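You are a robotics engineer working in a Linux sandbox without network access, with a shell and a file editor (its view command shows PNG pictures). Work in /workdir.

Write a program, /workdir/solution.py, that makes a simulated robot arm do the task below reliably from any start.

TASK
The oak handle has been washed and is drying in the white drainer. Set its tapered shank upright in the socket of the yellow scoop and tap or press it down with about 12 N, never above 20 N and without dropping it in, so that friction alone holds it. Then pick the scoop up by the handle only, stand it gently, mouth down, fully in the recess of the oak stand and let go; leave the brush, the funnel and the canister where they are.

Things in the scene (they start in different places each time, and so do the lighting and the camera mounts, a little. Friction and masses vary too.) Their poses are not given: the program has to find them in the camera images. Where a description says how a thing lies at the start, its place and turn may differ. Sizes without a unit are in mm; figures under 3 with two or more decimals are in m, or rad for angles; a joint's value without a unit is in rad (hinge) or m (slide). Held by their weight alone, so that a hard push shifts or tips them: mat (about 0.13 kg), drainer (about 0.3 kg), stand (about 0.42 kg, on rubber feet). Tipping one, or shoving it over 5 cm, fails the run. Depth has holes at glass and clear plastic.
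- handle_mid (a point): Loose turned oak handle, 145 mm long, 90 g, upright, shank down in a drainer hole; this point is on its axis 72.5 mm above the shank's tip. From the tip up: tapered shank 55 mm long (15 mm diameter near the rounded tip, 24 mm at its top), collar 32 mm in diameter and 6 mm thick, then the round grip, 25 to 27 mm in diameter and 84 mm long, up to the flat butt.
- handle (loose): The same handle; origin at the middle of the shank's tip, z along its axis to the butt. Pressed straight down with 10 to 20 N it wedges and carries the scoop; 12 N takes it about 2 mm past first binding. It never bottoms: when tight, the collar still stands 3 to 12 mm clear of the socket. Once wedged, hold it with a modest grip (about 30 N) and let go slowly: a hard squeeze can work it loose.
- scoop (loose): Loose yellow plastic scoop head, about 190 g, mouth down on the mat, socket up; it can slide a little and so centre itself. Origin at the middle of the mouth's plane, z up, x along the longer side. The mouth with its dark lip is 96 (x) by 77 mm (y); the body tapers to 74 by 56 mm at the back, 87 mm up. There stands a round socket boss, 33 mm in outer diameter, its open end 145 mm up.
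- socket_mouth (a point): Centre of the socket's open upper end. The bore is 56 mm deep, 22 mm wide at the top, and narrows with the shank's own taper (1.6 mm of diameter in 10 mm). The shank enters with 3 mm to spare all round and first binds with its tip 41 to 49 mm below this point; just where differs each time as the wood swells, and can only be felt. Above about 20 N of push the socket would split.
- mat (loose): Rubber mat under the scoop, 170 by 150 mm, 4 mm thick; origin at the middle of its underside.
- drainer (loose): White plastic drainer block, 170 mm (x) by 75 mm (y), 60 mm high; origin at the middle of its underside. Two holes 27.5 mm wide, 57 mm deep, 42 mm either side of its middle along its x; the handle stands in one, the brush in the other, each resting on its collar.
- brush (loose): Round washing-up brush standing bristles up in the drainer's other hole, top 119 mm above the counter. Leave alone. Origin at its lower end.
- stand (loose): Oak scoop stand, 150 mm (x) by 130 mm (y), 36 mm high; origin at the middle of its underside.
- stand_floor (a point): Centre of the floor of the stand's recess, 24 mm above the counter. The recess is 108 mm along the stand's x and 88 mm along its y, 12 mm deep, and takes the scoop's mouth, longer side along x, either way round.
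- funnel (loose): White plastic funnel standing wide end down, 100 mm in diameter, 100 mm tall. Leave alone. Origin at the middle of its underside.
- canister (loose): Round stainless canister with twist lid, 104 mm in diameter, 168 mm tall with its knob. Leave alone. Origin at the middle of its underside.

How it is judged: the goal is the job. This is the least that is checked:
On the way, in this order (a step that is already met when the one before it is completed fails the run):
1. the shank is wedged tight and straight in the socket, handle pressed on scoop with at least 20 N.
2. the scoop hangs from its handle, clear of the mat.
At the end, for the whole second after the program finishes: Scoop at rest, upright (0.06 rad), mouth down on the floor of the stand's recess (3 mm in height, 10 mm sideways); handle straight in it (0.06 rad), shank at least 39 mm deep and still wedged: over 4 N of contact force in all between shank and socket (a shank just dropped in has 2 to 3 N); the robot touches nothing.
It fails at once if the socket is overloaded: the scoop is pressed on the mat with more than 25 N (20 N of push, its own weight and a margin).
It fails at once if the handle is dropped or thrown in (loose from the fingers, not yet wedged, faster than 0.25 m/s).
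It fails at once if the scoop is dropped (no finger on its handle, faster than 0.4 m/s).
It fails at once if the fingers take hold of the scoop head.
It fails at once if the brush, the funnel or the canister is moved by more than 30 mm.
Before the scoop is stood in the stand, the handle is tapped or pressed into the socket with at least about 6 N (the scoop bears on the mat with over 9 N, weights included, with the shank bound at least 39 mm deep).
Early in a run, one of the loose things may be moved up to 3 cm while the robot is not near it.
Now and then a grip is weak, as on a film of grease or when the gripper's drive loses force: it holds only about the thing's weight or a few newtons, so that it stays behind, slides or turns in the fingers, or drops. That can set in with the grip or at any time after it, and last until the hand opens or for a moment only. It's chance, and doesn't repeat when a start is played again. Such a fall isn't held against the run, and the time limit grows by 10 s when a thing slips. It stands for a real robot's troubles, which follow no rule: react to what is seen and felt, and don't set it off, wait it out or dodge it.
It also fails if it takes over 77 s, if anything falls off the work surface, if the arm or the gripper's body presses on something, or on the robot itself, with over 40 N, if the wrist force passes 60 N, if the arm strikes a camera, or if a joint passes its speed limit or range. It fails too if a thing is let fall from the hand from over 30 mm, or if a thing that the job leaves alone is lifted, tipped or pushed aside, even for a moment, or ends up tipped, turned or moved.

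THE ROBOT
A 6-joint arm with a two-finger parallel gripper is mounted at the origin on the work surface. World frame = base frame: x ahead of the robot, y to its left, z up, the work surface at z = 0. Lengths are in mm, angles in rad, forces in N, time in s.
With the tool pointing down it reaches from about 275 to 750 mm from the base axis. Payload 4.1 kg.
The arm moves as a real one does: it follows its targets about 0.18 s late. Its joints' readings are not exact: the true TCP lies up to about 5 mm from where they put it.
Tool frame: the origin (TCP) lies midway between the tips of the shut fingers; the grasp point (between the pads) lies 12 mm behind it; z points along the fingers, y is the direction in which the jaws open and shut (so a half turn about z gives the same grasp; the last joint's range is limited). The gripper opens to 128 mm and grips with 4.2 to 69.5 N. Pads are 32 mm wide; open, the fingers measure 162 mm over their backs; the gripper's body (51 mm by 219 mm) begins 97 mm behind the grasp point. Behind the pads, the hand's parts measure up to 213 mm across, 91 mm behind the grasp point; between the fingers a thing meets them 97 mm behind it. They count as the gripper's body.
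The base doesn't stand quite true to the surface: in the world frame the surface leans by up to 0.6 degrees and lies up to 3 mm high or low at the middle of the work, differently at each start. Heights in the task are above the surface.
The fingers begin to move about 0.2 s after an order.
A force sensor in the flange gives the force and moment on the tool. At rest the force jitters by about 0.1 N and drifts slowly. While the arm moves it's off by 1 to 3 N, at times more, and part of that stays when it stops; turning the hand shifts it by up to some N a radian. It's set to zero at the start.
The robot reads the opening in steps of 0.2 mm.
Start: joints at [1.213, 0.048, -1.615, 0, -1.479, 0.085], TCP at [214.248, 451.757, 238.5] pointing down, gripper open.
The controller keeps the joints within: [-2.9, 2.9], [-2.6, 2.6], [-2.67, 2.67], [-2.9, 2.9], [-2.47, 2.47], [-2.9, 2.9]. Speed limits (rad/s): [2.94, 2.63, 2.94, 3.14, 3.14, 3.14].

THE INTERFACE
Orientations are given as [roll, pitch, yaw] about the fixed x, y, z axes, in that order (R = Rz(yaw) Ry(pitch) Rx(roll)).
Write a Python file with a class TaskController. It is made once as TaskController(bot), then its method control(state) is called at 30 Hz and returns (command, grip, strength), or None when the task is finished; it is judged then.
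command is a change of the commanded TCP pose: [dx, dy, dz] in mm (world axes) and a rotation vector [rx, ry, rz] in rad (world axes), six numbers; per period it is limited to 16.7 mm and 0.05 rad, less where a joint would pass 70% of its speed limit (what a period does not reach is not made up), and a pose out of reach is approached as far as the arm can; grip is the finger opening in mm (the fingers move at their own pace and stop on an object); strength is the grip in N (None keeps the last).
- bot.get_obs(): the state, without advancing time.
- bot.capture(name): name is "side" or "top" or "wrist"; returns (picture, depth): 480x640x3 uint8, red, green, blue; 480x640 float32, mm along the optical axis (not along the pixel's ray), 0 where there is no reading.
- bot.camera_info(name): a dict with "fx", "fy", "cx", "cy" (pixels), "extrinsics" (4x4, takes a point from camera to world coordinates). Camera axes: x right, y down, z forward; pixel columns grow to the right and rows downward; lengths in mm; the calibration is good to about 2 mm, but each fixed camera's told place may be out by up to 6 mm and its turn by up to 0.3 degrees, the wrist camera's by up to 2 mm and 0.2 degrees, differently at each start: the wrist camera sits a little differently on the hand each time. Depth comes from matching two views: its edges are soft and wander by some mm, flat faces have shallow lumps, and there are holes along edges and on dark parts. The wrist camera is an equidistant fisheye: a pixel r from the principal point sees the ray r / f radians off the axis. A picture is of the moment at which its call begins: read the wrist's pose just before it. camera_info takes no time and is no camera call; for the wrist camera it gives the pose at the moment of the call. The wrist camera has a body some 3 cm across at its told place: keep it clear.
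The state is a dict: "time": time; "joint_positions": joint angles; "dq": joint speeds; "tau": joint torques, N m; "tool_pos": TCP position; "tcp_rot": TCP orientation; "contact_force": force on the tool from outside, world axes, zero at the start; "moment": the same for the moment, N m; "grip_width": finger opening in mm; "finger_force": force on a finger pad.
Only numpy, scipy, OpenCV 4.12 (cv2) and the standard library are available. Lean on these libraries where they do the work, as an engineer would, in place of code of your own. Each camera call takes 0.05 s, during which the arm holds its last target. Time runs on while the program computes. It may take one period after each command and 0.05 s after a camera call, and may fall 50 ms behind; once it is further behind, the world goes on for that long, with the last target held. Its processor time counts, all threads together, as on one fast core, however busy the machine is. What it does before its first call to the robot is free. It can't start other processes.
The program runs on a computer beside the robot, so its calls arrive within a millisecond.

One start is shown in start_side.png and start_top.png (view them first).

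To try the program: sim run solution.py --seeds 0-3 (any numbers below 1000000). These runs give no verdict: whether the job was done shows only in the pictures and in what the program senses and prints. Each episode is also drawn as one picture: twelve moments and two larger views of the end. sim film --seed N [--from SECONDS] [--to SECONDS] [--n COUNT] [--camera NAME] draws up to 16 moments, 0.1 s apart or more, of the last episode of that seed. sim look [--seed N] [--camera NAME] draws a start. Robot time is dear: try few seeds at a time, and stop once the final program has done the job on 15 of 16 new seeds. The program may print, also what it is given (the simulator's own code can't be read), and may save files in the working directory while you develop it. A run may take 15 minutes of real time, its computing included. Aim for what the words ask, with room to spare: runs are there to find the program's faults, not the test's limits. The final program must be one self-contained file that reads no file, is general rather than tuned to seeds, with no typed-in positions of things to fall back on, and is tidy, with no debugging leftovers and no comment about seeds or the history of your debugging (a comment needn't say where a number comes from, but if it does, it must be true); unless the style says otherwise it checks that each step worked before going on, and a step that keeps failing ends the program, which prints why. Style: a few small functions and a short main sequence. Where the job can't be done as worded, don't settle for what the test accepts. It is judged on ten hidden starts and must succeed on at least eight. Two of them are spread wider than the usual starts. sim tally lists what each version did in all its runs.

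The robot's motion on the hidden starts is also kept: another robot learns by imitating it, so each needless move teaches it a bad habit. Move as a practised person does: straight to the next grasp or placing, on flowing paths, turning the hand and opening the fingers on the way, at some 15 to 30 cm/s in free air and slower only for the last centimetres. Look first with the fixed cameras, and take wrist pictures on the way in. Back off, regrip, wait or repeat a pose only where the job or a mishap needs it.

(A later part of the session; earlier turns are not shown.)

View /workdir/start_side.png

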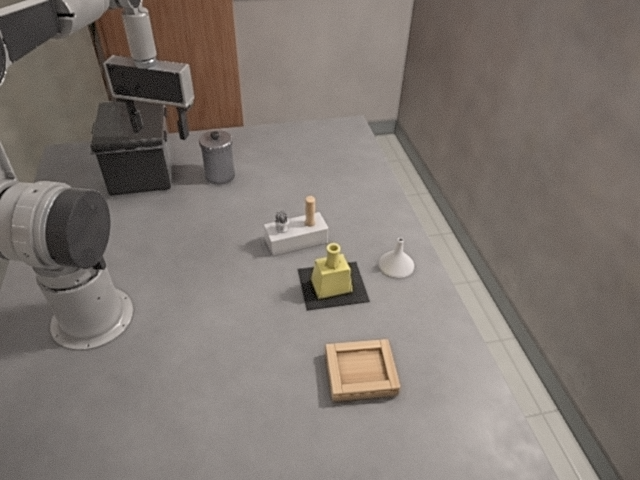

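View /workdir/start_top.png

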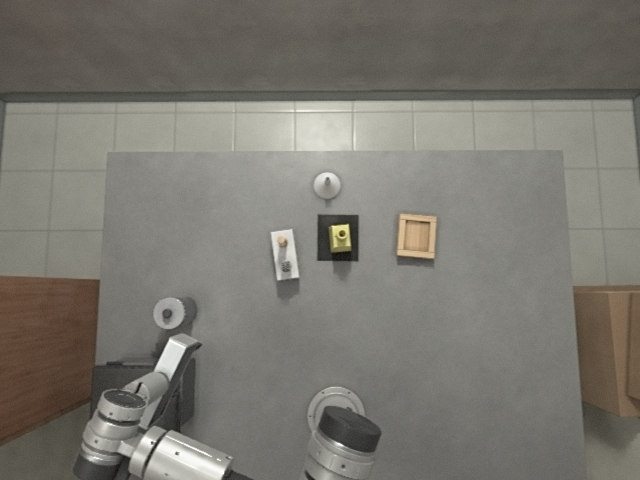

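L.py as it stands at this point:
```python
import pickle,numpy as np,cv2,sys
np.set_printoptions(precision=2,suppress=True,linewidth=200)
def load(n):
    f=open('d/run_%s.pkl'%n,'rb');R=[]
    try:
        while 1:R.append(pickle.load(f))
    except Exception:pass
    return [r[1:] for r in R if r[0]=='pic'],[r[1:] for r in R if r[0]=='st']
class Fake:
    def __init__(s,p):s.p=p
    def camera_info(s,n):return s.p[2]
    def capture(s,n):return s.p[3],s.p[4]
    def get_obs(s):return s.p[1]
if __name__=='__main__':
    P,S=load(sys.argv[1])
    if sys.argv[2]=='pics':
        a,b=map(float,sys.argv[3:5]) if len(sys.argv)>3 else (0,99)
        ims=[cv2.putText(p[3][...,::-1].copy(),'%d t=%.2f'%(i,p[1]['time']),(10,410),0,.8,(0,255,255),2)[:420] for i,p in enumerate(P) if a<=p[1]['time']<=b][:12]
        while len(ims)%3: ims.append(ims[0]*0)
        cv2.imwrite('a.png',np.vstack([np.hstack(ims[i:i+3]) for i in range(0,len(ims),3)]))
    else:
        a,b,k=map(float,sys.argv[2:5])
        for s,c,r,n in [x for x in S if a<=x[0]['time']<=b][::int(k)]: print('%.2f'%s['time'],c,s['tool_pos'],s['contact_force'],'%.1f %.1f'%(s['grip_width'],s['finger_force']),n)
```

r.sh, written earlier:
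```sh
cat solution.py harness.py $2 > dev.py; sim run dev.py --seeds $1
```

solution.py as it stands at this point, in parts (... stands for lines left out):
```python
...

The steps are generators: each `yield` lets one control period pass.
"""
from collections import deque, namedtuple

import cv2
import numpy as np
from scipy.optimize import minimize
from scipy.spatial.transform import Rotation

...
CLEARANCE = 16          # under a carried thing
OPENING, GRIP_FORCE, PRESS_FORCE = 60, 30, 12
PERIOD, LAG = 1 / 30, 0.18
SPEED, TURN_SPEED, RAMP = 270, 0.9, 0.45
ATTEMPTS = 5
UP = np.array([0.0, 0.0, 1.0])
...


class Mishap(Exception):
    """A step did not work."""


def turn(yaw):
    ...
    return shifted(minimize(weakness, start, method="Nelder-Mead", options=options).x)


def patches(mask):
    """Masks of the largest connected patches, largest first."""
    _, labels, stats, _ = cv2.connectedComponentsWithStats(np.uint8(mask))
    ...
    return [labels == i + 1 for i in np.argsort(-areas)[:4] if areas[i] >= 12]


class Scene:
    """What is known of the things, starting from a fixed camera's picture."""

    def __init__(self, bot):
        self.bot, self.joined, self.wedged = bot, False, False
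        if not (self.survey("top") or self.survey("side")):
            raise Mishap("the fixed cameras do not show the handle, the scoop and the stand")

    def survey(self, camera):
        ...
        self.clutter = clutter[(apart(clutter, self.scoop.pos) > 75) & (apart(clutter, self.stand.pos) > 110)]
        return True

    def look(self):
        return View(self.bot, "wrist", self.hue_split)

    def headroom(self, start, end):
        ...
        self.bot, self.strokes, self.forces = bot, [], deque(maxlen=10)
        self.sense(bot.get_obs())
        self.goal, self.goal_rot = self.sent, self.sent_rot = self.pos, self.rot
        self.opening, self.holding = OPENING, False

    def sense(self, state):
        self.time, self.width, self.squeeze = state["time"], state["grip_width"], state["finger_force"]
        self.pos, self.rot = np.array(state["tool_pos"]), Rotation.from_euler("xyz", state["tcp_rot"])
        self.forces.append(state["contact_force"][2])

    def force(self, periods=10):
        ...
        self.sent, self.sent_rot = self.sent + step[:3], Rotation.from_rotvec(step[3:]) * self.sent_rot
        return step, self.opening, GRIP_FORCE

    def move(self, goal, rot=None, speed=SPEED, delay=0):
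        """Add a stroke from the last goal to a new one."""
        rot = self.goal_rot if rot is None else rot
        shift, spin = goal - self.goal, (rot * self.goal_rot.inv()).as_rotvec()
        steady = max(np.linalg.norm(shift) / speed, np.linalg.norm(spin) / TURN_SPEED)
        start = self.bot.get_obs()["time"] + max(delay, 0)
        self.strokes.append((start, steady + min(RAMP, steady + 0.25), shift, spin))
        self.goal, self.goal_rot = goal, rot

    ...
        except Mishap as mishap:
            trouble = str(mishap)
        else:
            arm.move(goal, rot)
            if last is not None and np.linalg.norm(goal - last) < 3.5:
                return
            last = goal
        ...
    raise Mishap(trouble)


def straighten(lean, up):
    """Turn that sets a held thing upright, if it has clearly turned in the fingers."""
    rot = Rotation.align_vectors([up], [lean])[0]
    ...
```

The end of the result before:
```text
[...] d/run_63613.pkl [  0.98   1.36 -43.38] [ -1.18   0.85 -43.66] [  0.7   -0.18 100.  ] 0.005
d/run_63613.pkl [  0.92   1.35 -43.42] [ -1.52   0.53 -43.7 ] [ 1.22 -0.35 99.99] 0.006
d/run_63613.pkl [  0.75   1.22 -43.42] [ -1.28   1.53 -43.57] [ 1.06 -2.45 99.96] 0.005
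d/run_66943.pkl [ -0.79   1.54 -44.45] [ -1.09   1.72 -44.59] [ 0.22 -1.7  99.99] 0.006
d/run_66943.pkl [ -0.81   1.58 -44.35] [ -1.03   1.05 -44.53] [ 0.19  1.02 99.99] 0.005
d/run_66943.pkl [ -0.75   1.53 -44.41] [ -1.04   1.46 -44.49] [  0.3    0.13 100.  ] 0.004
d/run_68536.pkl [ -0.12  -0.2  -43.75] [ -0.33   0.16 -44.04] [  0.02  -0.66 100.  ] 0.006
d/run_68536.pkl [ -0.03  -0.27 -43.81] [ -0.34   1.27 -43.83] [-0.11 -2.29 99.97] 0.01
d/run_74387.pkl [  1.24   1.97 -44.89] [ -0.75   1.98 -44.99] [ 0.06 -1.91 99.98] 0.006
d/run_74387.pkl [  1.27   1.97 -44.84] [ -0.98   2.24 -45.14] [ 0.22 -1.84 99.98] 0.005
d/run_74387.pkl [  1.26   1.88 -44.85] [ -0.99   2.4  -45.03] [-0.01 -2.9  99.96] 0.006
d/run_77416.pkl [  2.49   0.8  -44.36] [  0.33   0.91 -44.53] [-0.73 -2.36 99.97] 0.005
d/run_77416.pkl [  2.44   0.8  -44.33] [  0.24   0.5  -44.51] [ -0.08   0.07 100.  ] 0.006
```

```bash
cd /workdir; cp solution.py v2s.py; python3 - <<'E'
s=open('solution.py').read()
def rep(a,b):
    global s
    assert s.count(a)==1,a
    s=s.replace(a,b)
rep("import minimize","import least_squares, minimize")
rep("SPEED, TURN_SPEED, RAMP = 270, 0.9, 0.45","SPEED, TURN_SPEED, RAMP = 260, 0.8, 0.45\nSHOULDER_HEIGHT, HAND_LENGTH, WRIST_REACH = 316, 397, 815")
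rep('''def patches(mask):''','''def fit_handle(points, butt, axis):
    """Butt and butt-to-tip direction of the handle, from points on it and a first guess."""
    def gaps(p):
        unit, spokes = p[3:] / np.linalg.norm(p[3:]), points - p[:3]
        along = spokes @ unit
        radius = np.interp(along, [0, 82, 85, 89, 92, HANDLE_LENGTH], [13, 13, 16, 16, 12, 7.5])
        outside = np.max([np.linalg.norm(np.cross(spokes, unit), axis=1) - radius, -along, along - HANDLE_LENGTH], 0)
        return np.r_[outside, 0.3 * (p[:3] - butt), 10 * (p[3:] @ p[3:] - 1)]

    points = points[::len(points) // 200 + 1]
    p = least_squares(gaps, np.r_[butt, axis], loss="cauchy", x_scale=[1] * 3 + [0.02] * 3, max_nfev=25).x
    return p[:3], p[3:] / np.linalg.norm(p[3:])


def patches(mask):''')
rep('''class Scene:''','''def lying_handle(view, stand):
    """Points, rough butt and rough direction of a long, thin patch of oak; None if there is none."""
    on_stand = abs((view.points - stand.pos) @ turn(stand.yaw).as_matrix()) < [84, 74, 9]
    for patch in patches(view.masks["oak"] & view.between(8, 150) & ~on_stand.all(-1)):
        points = view.points[patch]
        middle = points.mean(0)
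        axis = np.linalg.eigh(np.cov(points.T))[1][:, -1]
        along, across = (points - middle) @ axis, (points - middle) @ np.cross(axis, UP)
        if 105 < np.ptp(along) < 170 and across.std() < 11:
            if across[along > 30].std() > across[along < -30].std():
                axis, along = -axis, -along
            return points, middle + along.min() * axis - 9 * UP, axis
    return None


class Scene:''')
rep('''    def look(self):
        return View(self.bot, "wrist", self.hue_split)''','''    def look(self, camera="wrist"):
        return View(self.bot, camera, self.hue_split)''')
rep("self.bot, self.joined, self.wedged = bot, False, False","self.bot, self.joined, self.wedged, self.hole = bot, False, False, None")
rep("self.opening, self.holding = OPENING, False","self.opening, self.holding, self.free_force = OPENING, False, 0.0")
rep('''speed=SPEED, delay=0):
        """Add a stroke from the last goal to a new one."""''','''speed=SPEED, least=0):
        """Add a stroke from the last goal to a new one, taking at least `least` seconds."""''')
rep('''        start = self.bot.get_obs()["time"] + max(delay, 0)
        self.strokes.append((start, steady + min(RAMP, steady + 0.25), shift, spin))''','''        duration = max(steady + min(RAMP, steady + 0.25), least)
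        self.strokes.append((self.bot.get_obs()["time"], duration, shift, spin))''')
rep("            arm.move(goal, rot)\n","            arm.move(goal, rot, least=arm.time_left() - 0.05)\n")
s=s[:s.index('def straighten')]+'''def square_to(up, yaw):
    """Turn of a hand that points straight at the counter."""
    return Rotation.align_vectors([up], [UP])[0] * Rotation.from_euler("xyz", [np.pi, 0, yaw])


def carry_pose(arm, point, axis, target, square):
    """Hand pose that brings a held thing's point to the target and undoes any clear turn in the fingers."""
    x, _, z = arm.rot.inv().apply(axis)
    tilt = np.arctan2(x, z)
    rot = square * Rotation.from_euler("y", -tilt if abs(tilt) > 0.03 else 0)
    return target + (rot * arm.rot.inv()).apply(arm.pos - point), rot


def within_reach(pos, rot):
    """Whether a tilted hand gets there with the wrist well bent and the last joint within its range."""
    _, jaws, fingers = rot.as_matrix().T
    wrist = pos - HAND_LENGTH * fingers - SHOULDER_HEIGHT * UP
    outward = np.r_[wrist[:2], 0] / np.hypot(*wrist[:2])
    return np.linalg.norm(wrist) < WRIST_REACH and fingers @ outward < 0.42 and jaws @ np.cross(outward, UP) > -0.5


def has_room(pos, rot, obstacles):
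    """Whether fingers, body and camera stay clear of the points."""
    x, y, z = rot.inv().apply(obstacles - pos).T
    half_x, half_y = np.interp(-z, [0, 150, 170], [20, 40, 105]), np.interp(-z, [0, 85, 95], [40, 70, 120])
    return np.sum((z < 3) & (abs(x) < half_x) & (abs(y) < half_y)) < 8


def close_hand(arm):
    arm.opening, deadline = 0, arm.time + 1
    while arm.squeeze < 2 and arm.time < deadline:
        arm.free_force = arm.force()
        yield
    yield from arm.wait(0.1)
    if not 22 < arm.width < 29:
        raise Mishap("the fingers did not close on the handle's grip")
    arm.holding = True


def open_hand(arm):
    arm.holding = False
    for opening in arm.width + np.linspace(-1, 4, 12):
        arm.opening = opening
        yield
    arm.opening = OPENING
    yield from arm.wait(0.2)


# ---------------------------------------------------------------- the job

def take_handle(arm, scene):
    """Grip the upright handle from above."""
    def aim(view):
        scene.butt = find(view, BUTT, scene.butt)
        return scene.butt.pos + hover, square_to(view.up, yaw)

    if apart(arm.goal, scene.butt.pos) > 8 or arm.rot.apply(UP)[2] > -0.999:
        hover = 35 * UP
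        yaw = arm.yaw if scene.joined else np.arctan2(scene.scoop.pos[1], scene.scoop.pos[0])
        arm.move(scene.butt.pos + hover, square_to(UP, yaw))
        yield from home_in(arm, scene, aim, 150)
        yield from arm.finish(early=0.25)
    arm.move(scene.butt.pos + GRASP_DEPTH * arm.goal_rot.apply(UP), speed=170)
    yield from arm.finish(early=0.05)
    yield from close_hand(arm)


def insert_shank(arm, scene):
    """Draw the handle out, carry it over the socket and lower it to just short of binding."""
    def aim(view):
        scene.scoop = find(view, EMPTY_SCOOP, scene.scoop)
        butt = find(view, BUTT, Place(arm.pos)).pos
        oak = view.points[view.masks["oak"] & (view.height > BUTT_IN_DRAINER + 5)]
        butt, axis = fit_handle(oak[apart(oak, butt) < 60], butt, -UP)
        target = scene.scoop.pos + (CLEARANCE + HANDLE_LENGTH - 60) * view.up
        return carry_pose(arm, butt + 60 * axis, axis, target, square_to(view.up, arm.yaw))

    if scene.hole is None:
        scene.hole = scene.butt.pos
    top = scene.hole[2] + HANDLE_LENGTH - GRASP_DEPTH + CLEARANCE
    arm.move(np.r_[arm.goal[:2], top])
    yield from arm.finish(early=0.38)
    arm.move(np.r_[scene.scoop.pos[:2], top])
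    yield from home_in(arm, scene, aim, 150)
    yield from arm.finish(early=-0.1)
    above, mouth, hanging = arm.goal, arm.goal[2] - CLEARANCE, arm.force()
    caught = yield from arm.lower([(mouth + 3, 50), (mouth - 6, 11)], hanging + 4)
    arm.free_force = min(arm.force(), hanging + 1.5)
    if caught or (yield from arm.lower([(mouth - 36, 60)], arm.free_force + 6)):
        arm.move(above)
        yield from arm.finish()
        raise Mishap("the shank caught on the socket")
    scene.joined = True


def press_home(arm, scene):
    """Feel for the binding, then press, ever more slowly, up to the wanted force."""
    lowest = arm.goal[2] - 21
    while (push := arm.force(3) - arm.free_force) < PRESS_FORCE - 1:
        if push > 2.5:
            lowest = max(lowest, arm.goal[2] - 7)
        if arm.goal[2] < lowest:
            yield from open_hand(arm)
            raise Mishap("the handle slid in the fingers while being pressed")
        arm.goal = arm.goal - PERIOD * np.interp(push, [1.5, 4, PRESS_FORCE], [7, 3.5, 0.9]) * UP
        yield
    yield from arm.wait(0.1)
    scene.wedged = True


def lift_scoop(arm, scene):
    """Lift by the handle, and see that it comes along before leaving."""
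    start, ground = arm.goal, scene.scoop.pos[2] - SCOOP_HEIGHT
    height = max(scene.stand.pos[2] + CLEARANCE, ground + 30, scene.headroom(start, scene.stand.pos))
    arm.move(start + (height - ground) * UP, speed=140)
    yield from arm.wait(0.43)
    slid = arm.pos[2] + GRASP_DEPTH - find(scene.look(), BUTT, Place(arm.pos)).pos[2]
    if slid > 6:
        arm.halt()
        yield from arm.lower([(start[2] + slid, 40)], arm.free_force + 4)
        yield from open_hand(arm)
        raise Mishap("the handle slid in the fingers while being lifted")
    yield from arm.finish(early=0.35)


def stand_scoop(arm, scene):
    """Carry the scoop over the recess, turning it on the way, and lower it until the floor is felt."""
    def aim(view):
        scene.stand = find(view, STAND, scene.stand)
        butt, scoop = (find(view, face, Place(arm.pos)) for face in (BUTT, HAFTED_SCOOP))
        back = scoop.pos - BOSS_HEIGHT * UP
        target = scene.stand.pos + (CLEARANCE + SCOOP_HEIGHT - BOSS_HEIGHT) * UP
        square = square_to(view.up, arm.yaw + least_turn(scene.stand.yaw - scoop.yaw))
        return carry_pose(arm, back, back - butt.pos, target, square)

    spin = turn(least_turn(scene.stand.yaw - scene.scoop.yaw))
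    arm.move(np.r_[scene.stand.pos[:2], arm.goal[2]], spin * arm.goal_rot)
    scene.scoop = Place(scene.stand.pos + (CLEARANCE + SCOOP_HEIGHT) * UP, scene.stand.yaw)
    yield from home_in(arm, scene, aim, 190)
    yield from arm.finish(early=-0.1)
    above, rim, hanging = arm.goal, arm.goal[2] - CLEARANCE, arm.force()
    floor = rim - RECESS_DEPTH
    yield from arm.lower([(rim + 3, 50), (floor + 3, 18), (floor - 7, 4)], hanging + 3)
    if arm.pos[2] > floor + 7:
        arm.move(above)
        yield from arm.finish()
        raise Mishap("the scoop caught on the rim of the recess")


def let_go(arm):
    yield from open_hand(arm)
    arm.move(arm.goal + (GRASP_DEPTH + 20) * UP, speed=200)
    yield from arm.finish()


def job_done(scene, view, near):
    """Whether the scoop is seen on the floor of the recess with the shank deep in its socket."""
    if not scene.wedged or apart(near, scene.stand.pos) > 50:
        return False
    butt, scoop = (find(view, face, Place(near)).pos for face in (BUTT, HAFTED_SCOOP))
    floor = find(view, STAND, scene.stand).pos - RECESS_DEPTH * UP
    return (apart(scoop, floor) < 9 and abs(scoop[2] - SCOOP_HEIGHT - floor[2]) < 3.5
            and apart(butt, scoop) < 9 and HANDLE_LENGTH - (butt - scoop)[2] > 39)


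# ---------------------------------------------------------------- after a mishap

def plan_righting(butt, axis, hole, obstacles):
    """Two poses: the hand leaning one way grips the lying handle, leaning the other way stands it in the hole."""
    jaws, plans = np.cross(axis, UP) / np.linalg.norm(np.cross(axis, UP)), []
    for lean, side in product((0.8, 0.6, 0.4, 0.2), (1, -1)):
        fingers = np.sin(lean) * np.cross(UP, jaws) - np.cos(lean) * UP
        rot = Rotation.from_matrix(np.c_[np.cross(side * jaws, fingers), side * jaws, fingers])
        grasp = butt + 42 * axis + (16 * np.sin(lean) - 10) * UP
        if not (within_reach(grasp, rot) and within_reach(grasp + 150 * UP, rot) and has_room(grasp, rot, obstacles)):
            continue
        for yaw in np.linspace(-2, 2, 17):
            spin = turn(yaw) * Rotation.align_vectors([-UP], [axis])[0]
            end = hole + spin.apply(grasp - butt), spin * rot
            if within_reach(end[0] + 80 * UP, end[1]) and has_room(*end, obstacles):
                plans.append((abs(yaw) - 3 * lean, (grasp, rot), end))
    if not plans:
        raise Mishap("the fallen handle lies where the hand cannot get at it")
    return min(plans, key=lambda plan: plan[0])[1:]


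def spot_fallen_handle(arm, scene):
    """Bring the wrist camera over the handle and let it stop rolling. Gives its pose and what stands round it."""
    last = None
    for _ in range(12):
        view = scene.look()
        with suppress(Mishap):
            scene.stand = find(view, STAND, scene.stand)
        close = lying_handle(view, scene.stand)
        seen = close or lying_handle(scene.look("top"), scene.stand) or lying_handle(scene.look("side"), scene.stand)
        if seen and (not close or apart(arm.goal, seen[1]) > 130):
            arm.move(np.r_[seen[1][:2], arm.goal[2]])
        elif seen:
            butt, axis = fit_handle(*close)
            if last is not None and apart(butt, last) < 2:
                return butt, axis, view.points[view.between(32, 200) & ~view.masks["oak"] | view.between(33, 42)]
            last = butt
        yield from arm.finish(early=-0.4)
    raise Mishap("the fallen handle is not seen lying still")


def return_to_drainer(arm, scene):
    """Stand a fallen handle in its drainer hole again, where it can be gripped from above."""
    butt, axis, obstacles = yield from spot_fallen_handle(arm, scene)
    (grasp, grasp_rot), (end, end_rot) = plan_righting(butt, axis, scene.hole, obstacles[::3])
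    arm.opening = 44
    arm.move(grasp + 150 * UP, grasp_rot)
    yield from arm.finish(early=0.2)
    arm.move(grasp + 22 * UP)
    yield from arm.finish(early=-0.2)
    yield from arm.lower([(grasp[2] + 4, 25), (grasp[2] - 1, 10)], arm.force() + 5)
    yield from close_hand(arm)
    arm.move(grasp + 190 * UP)
    yield from arm.finish(early=0.3)
    arm.move(end + 150 * UP, end_rot)
    yield from arm.finish(early=0.3)
    arm.move(end + 62 * UP)
    yield from arm.finish(early=-0.3)
    yield from arm.lower([(end[2] + 48, 15), (end[2] + 8, 40), (end[2] - 8, 9)], arm.force() + 4)
    if arm.pos[2] > end[2] + 20:
        raise Stuck("the fallen handle does not go back into the drainer")
    yield from let_go(arm)
    scene.butt = Place(scene.hole)


def recover(arm, scene):
    """With the hand empty, find out how the handle stands, and set it upright if it fell."""
    if arm.opening == 0:
        arm.halt()
        arm.opening = OPENING
        arm.move(np.r_[arm.pos[:2], max(arm.goal[2], arm.pos[2] + 50)])
        yield from arm.finish(early=-0.3)
    view = scene.look()
    tall = patches(view.masks["oak"] & view.between(140, 330) & (apart(view.points, arm.pos) < 150))
    if not tall:
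        if scene.wedged:
            raise Stuck("the scoop has fallen over")
        scene.joined = False
        yield from return_to_drainer(arm, scene)
        return False
    scene.butt = find(view, BUTT, Place(view.points[tall[0]].mean(0)))
    scene.joined = scene.butt.pos[2] > 215
    scene.wedged &= scene.joined
    if scene.joined:
        scene.scoop = find(view, HAFTED_SCOOP, Place(scene.butt.pos))
    return job_done(scene, view, scene.butt.pos)


# ---------------------------------------------------------------- main sequence

def attempt(arm, scene):
    """Do what is left of the job."""
    if not arm.holding:
        yield from take_handle(arm, scene)
    if not scene.joined:
        yield from insert_shank(arm, scene)
    if not scene.wedged:
        yield from press_home(arm, scene)
    yield from lift_scoop(arm, scene)
    yield from stand_scoop(arm, scene)
    yield from let_go(arm)
    if not job_done(scene, scene.look(), arm.pos):
        raise Mishap("the scoop does not stand in the recess with its handle tight")


def job(arm):
    scene = Scene(arm.bot)
    for tries in range(ATTEMPTS):
        try:
            if not (tries and not arm.holding and (yield from recover(arm, scene))):
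                yield from attempt(arm, scene)
            print("Done: the scoop stands in the recess with its handle wedged.")
            return
        except Mishap as mishap:
            print(f"Mishap at {arm.time:.1f} s: {mishap}.")
    raise Stuck(f"{ATTEMPTS} attempts failed")


class TaskController:
    def __init__(self, bot):
        self.arm = Arm(bot)
        self.steps = job(self.arm)

    def control(self, state):
        self.arm.sense(state)
        try:
            if self.arm.holding and self.arm.width < 18:
                self.arm.holding = False
                self.steps.throw(Mishap("the handle slipped out of the fingers"))
            else:
                next(self.steps)
        except StopIteration:
            return None
        except Stuck as reason:
            print(f"Giving up: {reason}.")
            return None
        return self.arm.command()
'''
rep("from collections import deque, namedtuple\n","from collections import deque, namedtuple\nfrom contextlib import suppress\nfrom itertools import product\n")
rep('''    """A step did not work."""
''','''    """A step did not work, but the job can be taken up again."""


class Stuck(Exception):
    """The job cannot be finished."""
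''')
rep('raise Mishap("the fixed cameras','raise Stuck("the fixed cameras')
rep('''        self.forces.append''','''        self.yaw = state["tcp_rot"][2]
        self.forces.append''')
open('solution.py','w').write(s)
E
cat >> harness.py <<'E'
_jd=job_done
def job_done(scene,view,near):
    try:
        b,c=(find(view,f,Place(near)).pos for f in (BUTT,HAFTED_SCOOP)); t=find(view,STAND,scene.stand).pos
        print("END off",(c-t)[:2],"height %.1f depth %.1f"%(c[2]-145-t[2]+12,145-(b-c)[2]),"butt",(b-c)[:2])
    except Mishap: pass
    return _jd(scene,view,near)
def _phase(s):
    g=s.steps; names=[]
    while g is not None and hasattr(g,'gi_code'): names.append(g.gi_code.co_name); g=g.gi_yieldfrom
    return names
E
cat > mk.sh <<'E'
# usage: mk.sh phase delay mode   (own fault injection, development only)
cat > inj.py <<F
_I={}
def _hook(s,st,r):
    if r is None or _I.get('over'): return r
    if '$1' in _phase(s): _I.setdefault('t',st['time'])
    if 't' in _I and st['time']>_I['t']+$2:
        if '$3'=='drop':
            if st['time']>_I['t']+$2+.25: _I['over']=1
            return r[0],29,r[2]
        if '$3'=='blip':
            _I['n']=_I.get('n',0)+1
            if _I['n']>=${4:-2}: _I['over']=1
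            return r[0],26,r[2]
        if r[1]>0: _I['over']=1
        return r[0],r[1],4.2
    return r
F
E
sh mk.sh insert_shank 0.9 drop; sh r.sh 10-13 inj.py || cat out.txt; tail -5 out.txt
```

```text
seed 10: ran (40.52 s)
   {'wrist_N': 9.05, 'joint_speed': 0.58}
    d/run_52357.pkl
    Mishap at 6.8 s: the handle slipped out of the fingers.
    Mishap at 36.6 s: the handle slid in the fingers while being pressed.
      t=36.63 too little of the scoop is in sight
      t=37.00 too little of the handle is in sight
      t=37.38 the handle is not in sight
      t=37.73 the handle is not in sight
      t=38.12 the handle is not in sight
      t=38.47 the handle is not in sight
      t=38.82 the handle is not in sight
    Mishap at 39.1 s: the handle is not in sight.
      t=39.17 the handle is not in sight
    Mishap at 39.1 s: the handle is not in sight.
      t=39.22 the handle is not in sight
    Mishap at 39.1 s: the handle is not in sight.
    Giving up: 5 attempts failed.
     take_h 5.3 | insert 6.8 | recove 23.4 | take_h 28.1 | insert 32.9 | press 36.5 peak 1.9 lat [-0.1  0.2] | take_h 39.1 |  39.1 pics 21 
seed 11: ran (37.92 s, 0.05 s of it while the program computed)
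   {'wrist_N': 11.19, 'joint_speed': 0.34}
    d/run_64461.pkl
    Mishap at 6.2 s: the handle slipped out of the fingers.
    END off [-0.92  2.23] height 0.3 depth 49.8 butt [0.7  2.57]
    Done: the scoop stands in the recess with its handle wedged.
     take_h 4.6 | insert 6.1 | recove 20.3 | take_h 24.1 | insert 28.2 | press 30.9 peak 12.5 lat [-2.6 -0.8] | lift_s 31.3 | stand 35.1 peak 6.9 | let_go 36.5 |  36.5 pics 18 WEAK 4.5-24.0 0.0
seed 12: ran (39.04 s, 0.06 s of it while the program computed)
   {'wrist_N': 13.38, 'joint_speed': 0.39}
    d/run_81393.pkl
      t=4.50 too little of the scoop is in sight
      t=4.85 the handle is not in sight
    Mishap at 4.9 s: the handle slipped out of the fingers.
    Mishap at 30.2 s: the handle slid in the fingers while being pressed.
    END off [ -7.55 348.65] height -22.7 depth 43.7 butt [-0.87  3.57]
    END off [ 0.69 -0.15] height -0.2 depth 46.8 butt [1.14 0.76]
    Done: the scoop stands in the recess with its handle wedged.
     take_h 3.3 | insert 4.8 | recove 19.6 | take_h 23.5 | insert 27.0 | press 30.1 peak 9.2 lat [ 0.1 -0.8] | take_h 30.9 | press 31.8 peak 13.2 lat [-0.7 -3.3] | lift_s 32.3 | stand 36.2 peak 5.4 | let_go 37.6 |  37.6 pics 17 WEAK 3.2-30.9 0.2
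seed 13: stopped at 21.99 s: the arm or the gripper's body pressed on something with over 40 N (arm wrist1 on bin_c1) (21.99 s)
   {'wrist_N': 4.9, 'joint_speed': 0.27}
    d/run_60807.pkl
    Mishap at 4.6 s: the handle slipped out of the fingers.
4 run
     take_h 3.0 | insert 4.5 | recove 21.0 | take_h 22.0 pics 10 
seed 10 drawn, picture: /workdir/pics/film_25_10.png
seed 11 drawn, picture: /workdir/pics/film_25_11.png
seed 12 drawn, picture: /workdir/pics/film_25_12.png
seed 13 drawn, picture: /workdir/pics/film_25_13.png
4 run
```

View /workdir/pics/film_25_13.png

View /workdir/pics/film_25_10.png

```bash
cd /workdir; python3 L.py 52357 pics 26 37.5; python3 L.py 52357 28 36.7 8; echo; python3 L.py 81393 27.5 32 4; echo;  python3 L.py 60807 16 22 6
```

View /workdir/a.png

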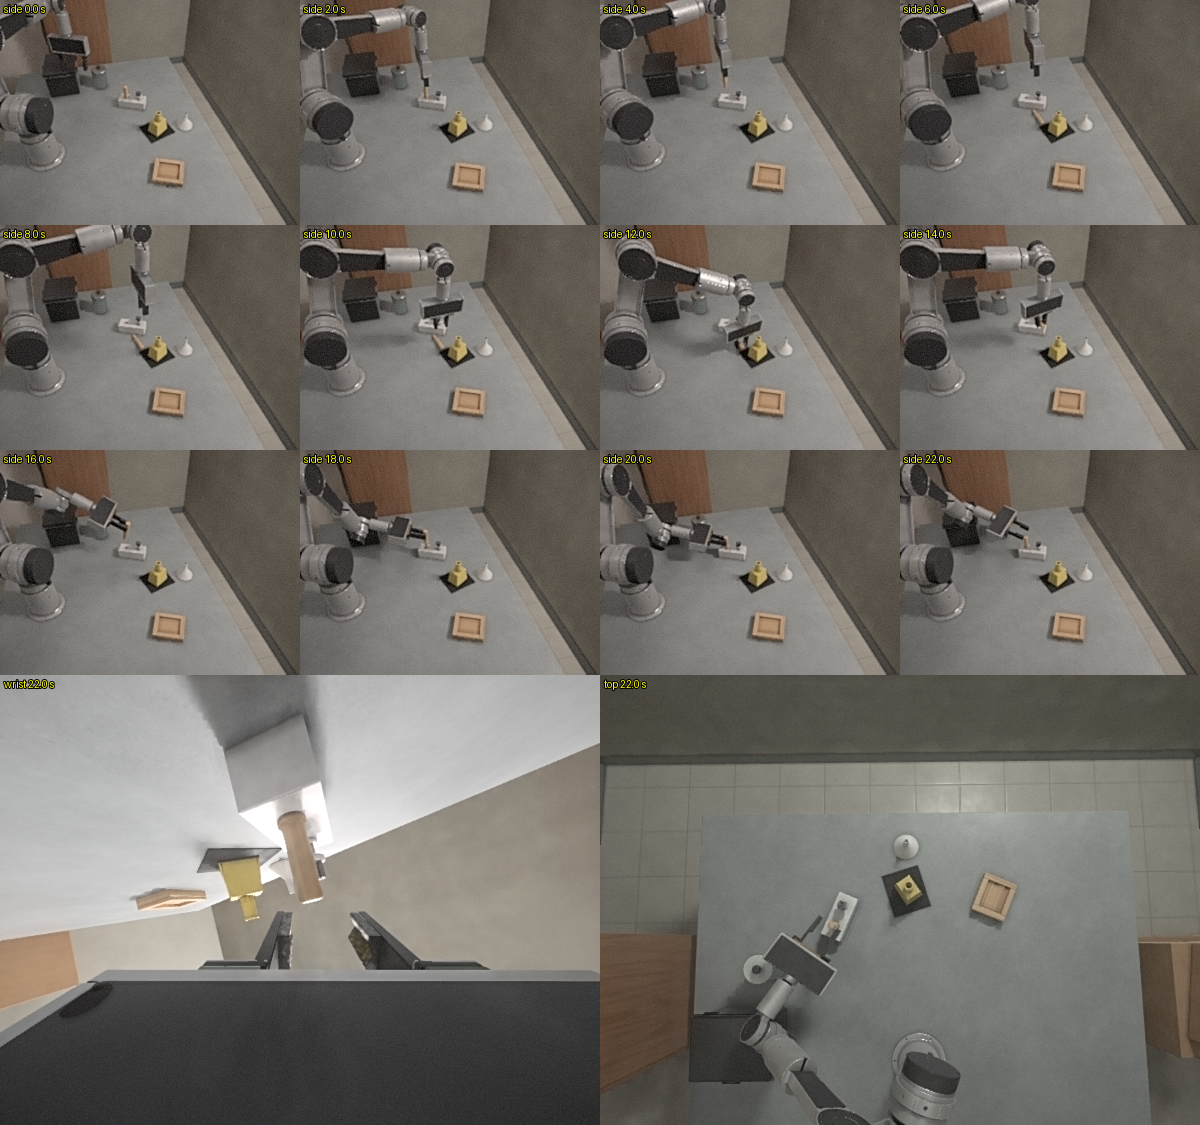

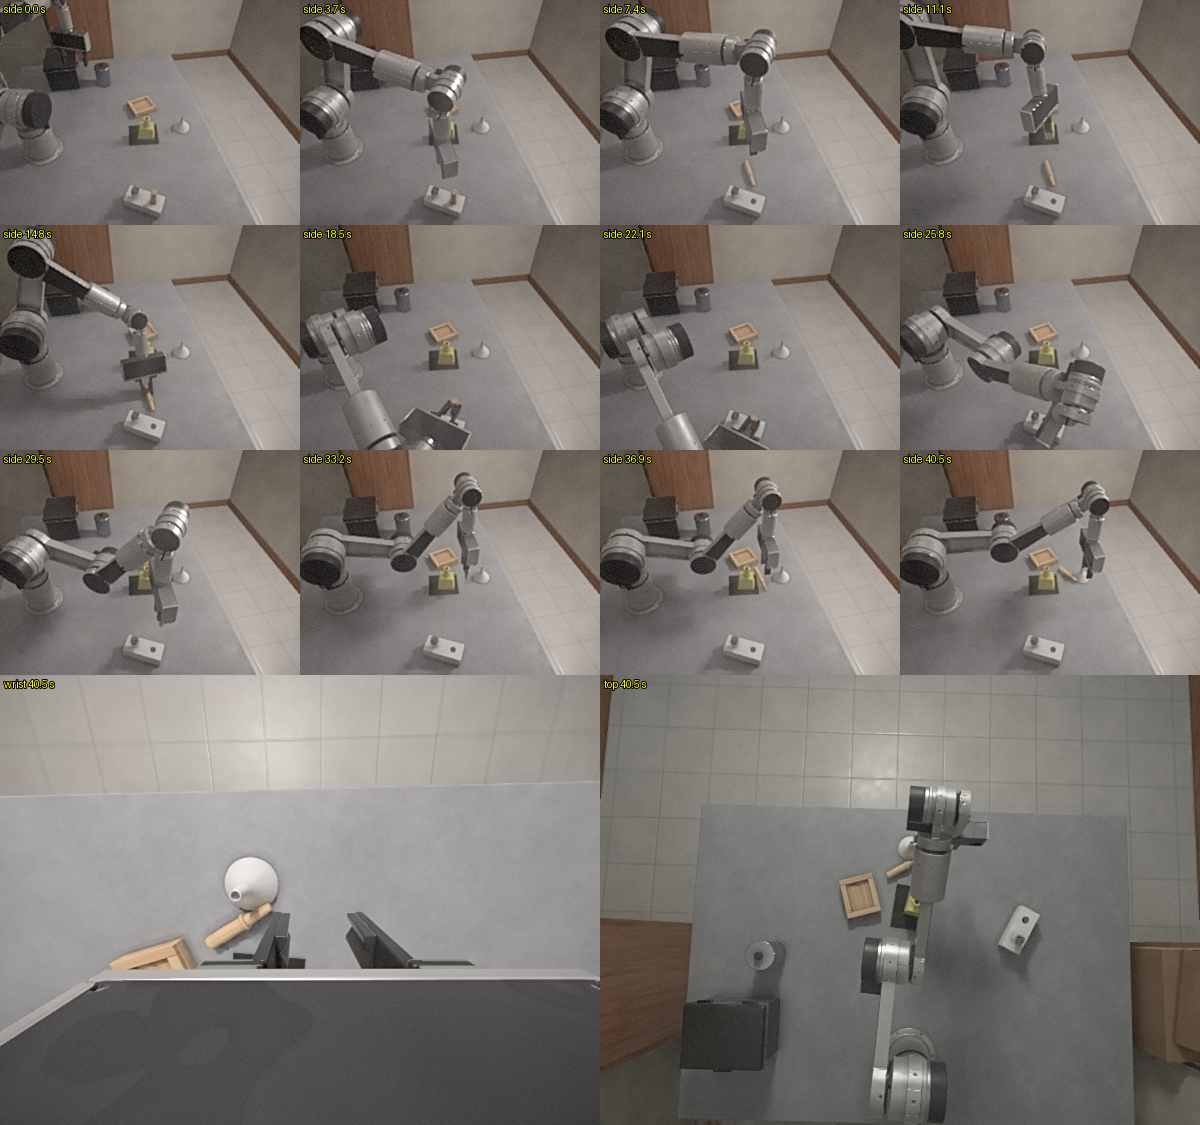

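```text
28.02 [ 509.15 -439.69  102.26] [ 501.46 -425.01  102.55] [ 4.6  -4.18  0.29] 27.1 28.8 attempt/take_handle/close_hand/wait
28.28 [ 509.15 -439.69  110.25] [ 501.58 -425.21  102.8 ] [3.07 0.89 8.55] 25.4 29.9 attempt/insert_shank/finish/wait
28.55 [ 509.15 -439.69  165.09] [ 499.97 -423.91  117.11] [ 3.03  2.17 -2.23] 25.4 29.9 attempt/insert_shank/finish/wait
28.82 [ 509.15 -439.65  233.07] [ 501.2  -424.88  181.51] [ 2.21  1.99 -1.19] 25.4 29.9 attempt/insert_shank/home_in
29.08 [ 511.94 -416.76  264.74] [ 506.73 -426.97  245.29] [ 2.64  1.19 -0.97] 25.4 29.9 attempt/insert_shank/home_in
29.35 [ 519.9  -351.52  265.27] [ 527.41 -403.36  262.8 ] [ 1.01  1.44 -0.69] 25.4 29.9 attempt/insert_shank/home_in
29.62 [ 528.29 -282.69  265.27] [ 561.52 -352.47  253.95] [ 2.92  1.34 -1.4 ] 25.4 29.9 attempt/insert_shank/home_in
29.88 [ 536.68 -213.88  265.27] [ 592.57 -296.44  252.2 ] [ 1.64  2.3  -0.03] 25.4 29.9 attempt/insert_shank/home_in
30.15 [ 545.07 -145.05  265.27] [ 618.85 -235.6   249.79] [ 3.58  1.63 -3.  ] 25.4 29.9 attempt/insert_shank/home_in
30.42 [553.46 -76.22 265.27] [ 639.48 -170.8   248.22] [ 1.06  2.47 -3.11] 25.4 29.9 attempt/insert_shank/home_in
30.73 [561.05 -11.81 265.14] [654.98 -92.33 247.46] [ 2.32  3.03 -0.59] 25.4 29.9 attempt/insert_shank/home_in/wait
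31.00 [559.31 -13.67 264.39] [658.99 -57.45 248.24] [ 1.67  3.53 -0.49] 25.4 29.9 attempt/insert_shank/finish/wait
31.32 [558.65 -13.35 264.74] [658.63 -61.15 249.32] [ 2.15  2.49 -1.29] 25.4 29.9 attempt/insert_shank/finish/wait
31.58 [558.65 -13.35 256.07] [658.64 -60.43 249.05] [ 1.43  2.18 -0.91] 25.4 29.9 attempt/insert_shank/lower
31.85 [558.65 -13.35 248.6 ] [658.51 -59.77 237.44] [ 2.58  2.72 -0.58] 25.4 29.9 attempt/insert_shank/lower
32.12 [558.65 -13.35 245.67] [658.65 -59.74 232.24] [ 2.24  2.32 -0.88] 25.4 29.9 attempt/insert_shank/lower
32.38 [558.65 -13.35 242.74] [658.84 -59.73 230.45] [ 1.66  1.8  -1.32] 25.4 29.9 attempt/insert_shank/lower
32.65 [558.65 -13.35 228.74] [658.95 -59.74 225.2 ] [1.67 2.3  0.  ] 25.4 29.9 attempt/insert_shank/lower
32.92 [558.65 -13.35 212.74] [658.66 -59.75 208.66] [ 2.59  1.87 -0.41] 25.4 29.9 attempt/insert_shank/lower
33.18 [558.65 -13.35 210.87] [658.42 -59.74 196.27] [ 1.3   1.68 -1.43] 25.4 29.9 attempt/press_home
33.45 [558.65 -13.35 209.  ] [658.97 -59.73 196.36] [ 1.79  1.61 -0.46] 25.4 29.9 attempt/press_home
33.72 [558.65 -13.35 207.14] [658.79 -59.73 193.49] [ 2.21  2.06 -1.11] 25.4 29.9 attempt/press_home
33.98 [558.65 -13.35 205.27] [658.78 -59.76 191.53] [ 2.41  1.73 -0.22] 25.4 29.9 attempt/press_home
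34.25 [558.65 -13.35 203.4 ] [658.78 -59.74 189.68] [ 2.24  1.57 -0.06] 25.4 29.9 attempt/press_home
34.52 [558.65 -13.35 201.54] [658.75 -59.76 187.79] [ 1.98  1.53 -0.57] 25.4 29.9 attempt/press_home
34.78 [558.65 -13.35 199.67] [658.77 -59.76 185.95] [ 2.35  1.62 -0.28] 25.4 29.9 attempt/press_home
35.05 [558.65 -13.35 197.8 ] [658.76 -59.76 184.06] [ 2.12  1.99 -0.31] 25.4 29.9 attempt/press_home
35.32 [558.65 -13.35 195.94] [658.76 -59.76 182.19] [ 1.75  1.75 -0.7 ] 25.4 29.9 attempt/press_home
35.58 [558.65 -13.35 194.07] [658.78 -59.75 180.35] [ 1.89  1.81 -0.65] 25.4 29.9 attempt/press_home
35.85 [558.65 -13.35 192.2 ] [658.76 -59.75 178.47] [ 2.12  1.74 -0.73] 25.4 29.9 attempt/press_home
36.12 [558.65 -13.35 191.5 ] [658.76 -59.75 176.65] [ 2.2   1.88 -0.21] 25.4 29.9 attempt/press_home/open_hand
36.38 [558.65 -13.35 191.5 ] [658.74 -59.76 176.3 ] [2.3  2.09 0.75] 26.4 0.0 attempt/press_home/open_hand/wait

27.50 [431.9   25.63 214.73] [432.67  26.36 216.79] [-0.17  4.75  2.59] 25.6 28.8 attempt/press_home
27.63 [431.9   25.63 214.13] [432.26  26.28 215.76] [-1.05  5.02  3.87] 25.6 28.8 attempt/press_home
27.77 [431.9   25.63 213.7 ] [432.26  26.31 215.2 ] [-1.31  5.41  5.04] 25.6 28.7 attempt/press_home
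27.90 [431.9   25.63 213.31] [432.24  26.34 214.71] [-1.31  5.45  5.69] 25.6 28.7 attempt/press_home
28.03 [431.9   25.63 212.88] [432.13  26.25 214.17] [-0.66  3.44  0.56] 25.6 29.3 attempt/press_home
28.17 [431.9   25.63 212.15] [431.77  26.08 213.4 ] [-1.51  2.94  3.89] 25.6 29.3 attempt/press_home
28.30 [431.9   25.63 211.71] [432.03  26.14 213.06] [-1.6   2.8   5.15] 25.6 29.2 attempt/press_home
28.43 [431.9   25.63 211.32] [432.09  26.09 212.62] [-1.58  3.05  6.04] 25.6 29.2 attempt/press_home
28.57 [431.9   25.63 210.94] [432.09  26.08 212.2 ] [-1.76  2.87  6.18] 25.6 29.2 attempt/press_home
28.70 [431.9   25.63 210.59] [432.13  26.1  211.87] [-1.58  2.94  6.34] 25.6 29.2 attempt/press_home
28.83 [431.9   25.63 210.25] [432.15  26.09 211.53] [-1.2   2.98  6.09] 25.6 29.2 attempt/press_home
28.97 [431.9   25.63 209.92] [432.12  26.08 211.2 ] [-1.55  2.89  7.3 ] 25.6 29.2 attempt/press_home
29.10 [431.9   25.63 209.6 ] [432.15  26.11 210.86] [-1.84  3.26  8.14] 25.4 29.2 attempt/press_home
29.23 [431.9   25.63 209.29] [432.16  26.09 210.56] [-2.03  3.47  6.85] 25.4 29.2 attempt/press_home
29.37 [431.9   25.63 208.99] [432.17  26.08 210.29] [-1.69  3.15  6.79] 25.4 29.2 attempt/press_home
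29.50 [431.9   25.63 208.71] [432.18  26.12 210.03] [-2.31  3.05  7.12] 25.4 29.2 attempt/press_home
29.63 [431.9   25.63 208.64] [432.2   26.13 209.75] [-2.13  3.27  8.11] 25.4 29.2 attempt/press_home/open_hand
29.77 [431.9   25.63 208.64] [432.19  26.09 209.58] [-2.29  3.16  8.76] 25.4 29.2 attempt/press_home/open_hand
29.90 [431.9   25.63 208.64] [432.22  26.08 209.56] [-1.03  2.27  4.59] 25.6 14.3 attempt/press_home/open_hand
30.03 [431.9   25.63 208.64] [432.12  25.72 208.98] [0.33 2.13 0.24] 27.3 0.3 attempt/press_home/open_hand/wait
30.17 [431.87  25.62 208.64] [432.    25.73 208.73] [-0.22  1.86 -0.2 ] 28.9 0.2 attempt/take_handle/finish/wait
30.35 [430.26  24.72 208.83] [432.06  25.74 208.74] [ 0.    2.44 -0.03] 56.2 0.0 attempt/take_handle/finish/wait
30.48 [429.46  24.27 208.93] [431.48  25.44 208.47] [-0.45  2.85  0.1 ] 59.8 0.0 attempt/take_handle/close_hand
30.62 [429.46  24.27 208.93] [430.09  24.79 208.8 ] [-0.57  2.   -0.3 ] 60.0 0.0 attempt/take_handle/close_hand
30.75 [429.46  24.27 208.93] [429.81  24.68 209.52] [-0.27  2.29  0.57] 46.8 0.0 attempt/take_handle/close_hand
30.88 [429.46  24.27 208.93] [429.64  24.69 209.47] [-0.14  1.88 -2.08] 25.4 30.0 attempt/take_handle/close_hand/wait
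31.02 [429.46  24.27 208.46] [429.63  24.73 209.49] [ 0.11  2.47 -1.81] 25.4 29.9 attempt/press_home
31.15 [429.46  24.27 207.53] [429.6   24.7  209.43] [0.25 2.11 0.81] 25.4 29.9 attempt/press_home
31.28 [429.46  24.27 206.73] [429.81  24.71 209.19] [-0.2   1.38  3.9 ] 25.4 30.0 attempt/press_home
31.42 [429.46  24.27 206.32] [429.87  24.68 208.32] [-0.28  0.05  8.  ] 25.4 30.0 attempt/press_home
31.55 [429.46  24.27 206.01] [429.88  24.63 207.77] [-0.67  0.82  6.53] 25.4 30.0 attempt/press_home
31.68 [429.46  24.27 205.77] [430.01  24.68 207.65] [-0.77 -0.24 10.71] 25.4 30.0 attempt/press_home
31.82 [429.46  24.27 205.73] [430.14  24.58 207.6 ] [-0.86 -0.92 12.73] 25.4 30.0 attempt/press_home/wait
31.95 [429.46  24.27 207.22] [430.21  24.55 207.59] [-1.17 -0.99 13.62] 25.4 30.0 attempt/lift_scoop/wait

16.02 [510.71 282.23 255.63] [514.15 265.36 250.24] [-1.13 -1.18 -2.54] 25.4 30.0 recover/return_to_drainer/finish/wait
16.22 [507.06 296.31 260.1 ] [510.04 281.63 255.44] [-2.45 -2.87 -4.9 ] 25.4 30.0 recover/return_to_drainer/finish/wait
16.42 [505.78 301.27 248.89] [506.15 295.1  257.28] [-3.21 -2.41 -5.08] 25.4 30.0 recover/return_to_drainer/finish/wait
16.62 [505.76 301.36 209.12] [505.25 301.09 246.56] [-2.43 -1.84 -4.07] 25.4 30.0 recover/return_to_drainer/finish/wait
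16.82 [505.76 301.36 178.07] [505.08 301.93 210.93] [-1.63 -2.91 -4.47] 25.4 30.0 recover/return_to_drainer/finish/wait
17.02 [505.76 301.36 173.77] [504.64 300.4  177.81] [-2.16 -2.58 -6.07] 25.4 30.0 recover/return_to_drainer/finish/wait
17.22 [505.76 301.36 173.77] [505.54 301.55 174.87] [-2.39 -1.98 -3.83] 25.4 30.0 recover/return_to_drainer/finish/wait
17.42 [505.76 301.36 171.77] [505.93 302.04 176.05] [-2.33 -2.01 -4.08] 25.4 30.0 recover/return_to_drainer/lower
17.62 [505.76 301.36 168.77] [505.87 301.61 172.61] [-1.82 -2.63 -4.42] 25.4 30.0 recover/return_to_drainer/lower
17.82 [505.76 301.36 165.77] [505.76 301.24 168.48] [-3.08 -2.94 -4.66] 25.4 30.0 recover/return_to_drainer/lower
18.02 [505.76 301.36 162.77] [505.81 301.41 165.79] [-2.43 -2.18 -4.17] 25.4 30.0 recover/return_to_drainer/lower
18.22 [505.76 301.36 159.77] [505.81 301.39 162.79] [-2.74 -2.61 -4.58] 25.4 30.0 recover/return_to_drainer/lower
18.42 [505.76 301.36 151.93] [505.82 301.44 159.33] [-1.8  -1.95 -4.16] 25.4 30.0 recover/return_to_drainer/lower
18.62 [505.76 301.36 143.93] [505.83 301.42 151.83] [-1.95 -2.31 -4.68] 25.4 30.0 recover/return_to_drainer/lower
18.82 [505.76 301.36 135.93] [505.77 301.24 143.42] [-2.77 -2.38 -4.15] 25.4 30.0 recover/return_to_drainer/lower
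19.02 [505.76 301.36 127.93] [505.85 301.5  135.99] [-2.89 -1.75 -2.25] 25.4 30.0 recover/return_to_drainer/lower
19.22 [505.76 301.36 119.93] [505.8  301.47 127.84] [-1.99 -2.19 -3.83] 25.4 30.0 recover/return_to_drainer/lower
19.42 [505.76 301.36 116.73] [505.78 301.3  119.94] [-2.64 -0.77 -4.46] 25.4 30.0 recover/return_to_drainer/lower
19.62 [505.76 301.36 114.93] [505.79 301.2  116.64] [-3.27 -2.11  0.11] 25.4 30.0 recover/return_to_drainer/lower
19.82 [505.76 301.36 116.55] [505.96 301.36 116.63] [-3.18 -2.68  0.49] 25.4 30.0 recover/return_to_drainer/let_go/open_hand
20.02 [505.76 301.36 116.55] [505.96 301.67 116.64] [-1.89 -1.6  -3.  ] 26.0 0.2 recover/return_to_drainer/let_go/open_hand
20.22 [505.76 301.36 116.55] [505.9  301.67 116.39] [-2.02 -2.04 -3.11] 28.5 0.0 recover/return_to_drainer/let_go/open_hand/wait
20.42 [505.76 301.36 123.19] [505.88 301.56 116.46] [-1.84 -2.57 -3.73] 54.5 0.0 recover/return_to_drainer/let_go/finish/wait
20.62 [505.76 301.36 151.15] [505.8  300.57 123.13] [-1.89 -2.39 -4.96] 59.8 0.0 recover/return_to_drainer/let_go/finish/wait
20.82 [505.76 301.36 176.92] [506.02 300.76 151.37] [-3.56 -2.54 -4.05] 60.0 0.0 recover/return_to_drainer/let_go/finish/wait
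21.02 [505.76 301.36 181.55] [506.33 302.01 178.68] [-1.32 -2.73 -3.09] 60.0 0.0 recover/return_to_drainer/let_go/finish/wait
21.27 [505.71 301.41 181.59] [505.64 300.53 180.31] [-1.52 -2.42 -4.13] 60.0 0.0 attempt/take_handle/home_in/wait
21.52 [505.65 301.67 181.55] [505.49 299.92 180.9 ] [-2.59 -3.28 -4.3 ] 60.0 0.0 attempt/take_handle/home_in/wait
21.72 [506.53 301.62 181.39] [505.36 300.21 180.95] [-2.94 -2.21 -4.49] 60.0 0.0 attempt/take_handle/home_in/wait
21.97 [509.79 300.63 181.09] [507.07 303.71 180.44] [-2.9  -0.72 -3.48] 60.0 0.0 attempt/take_handle/home_in/wait
```

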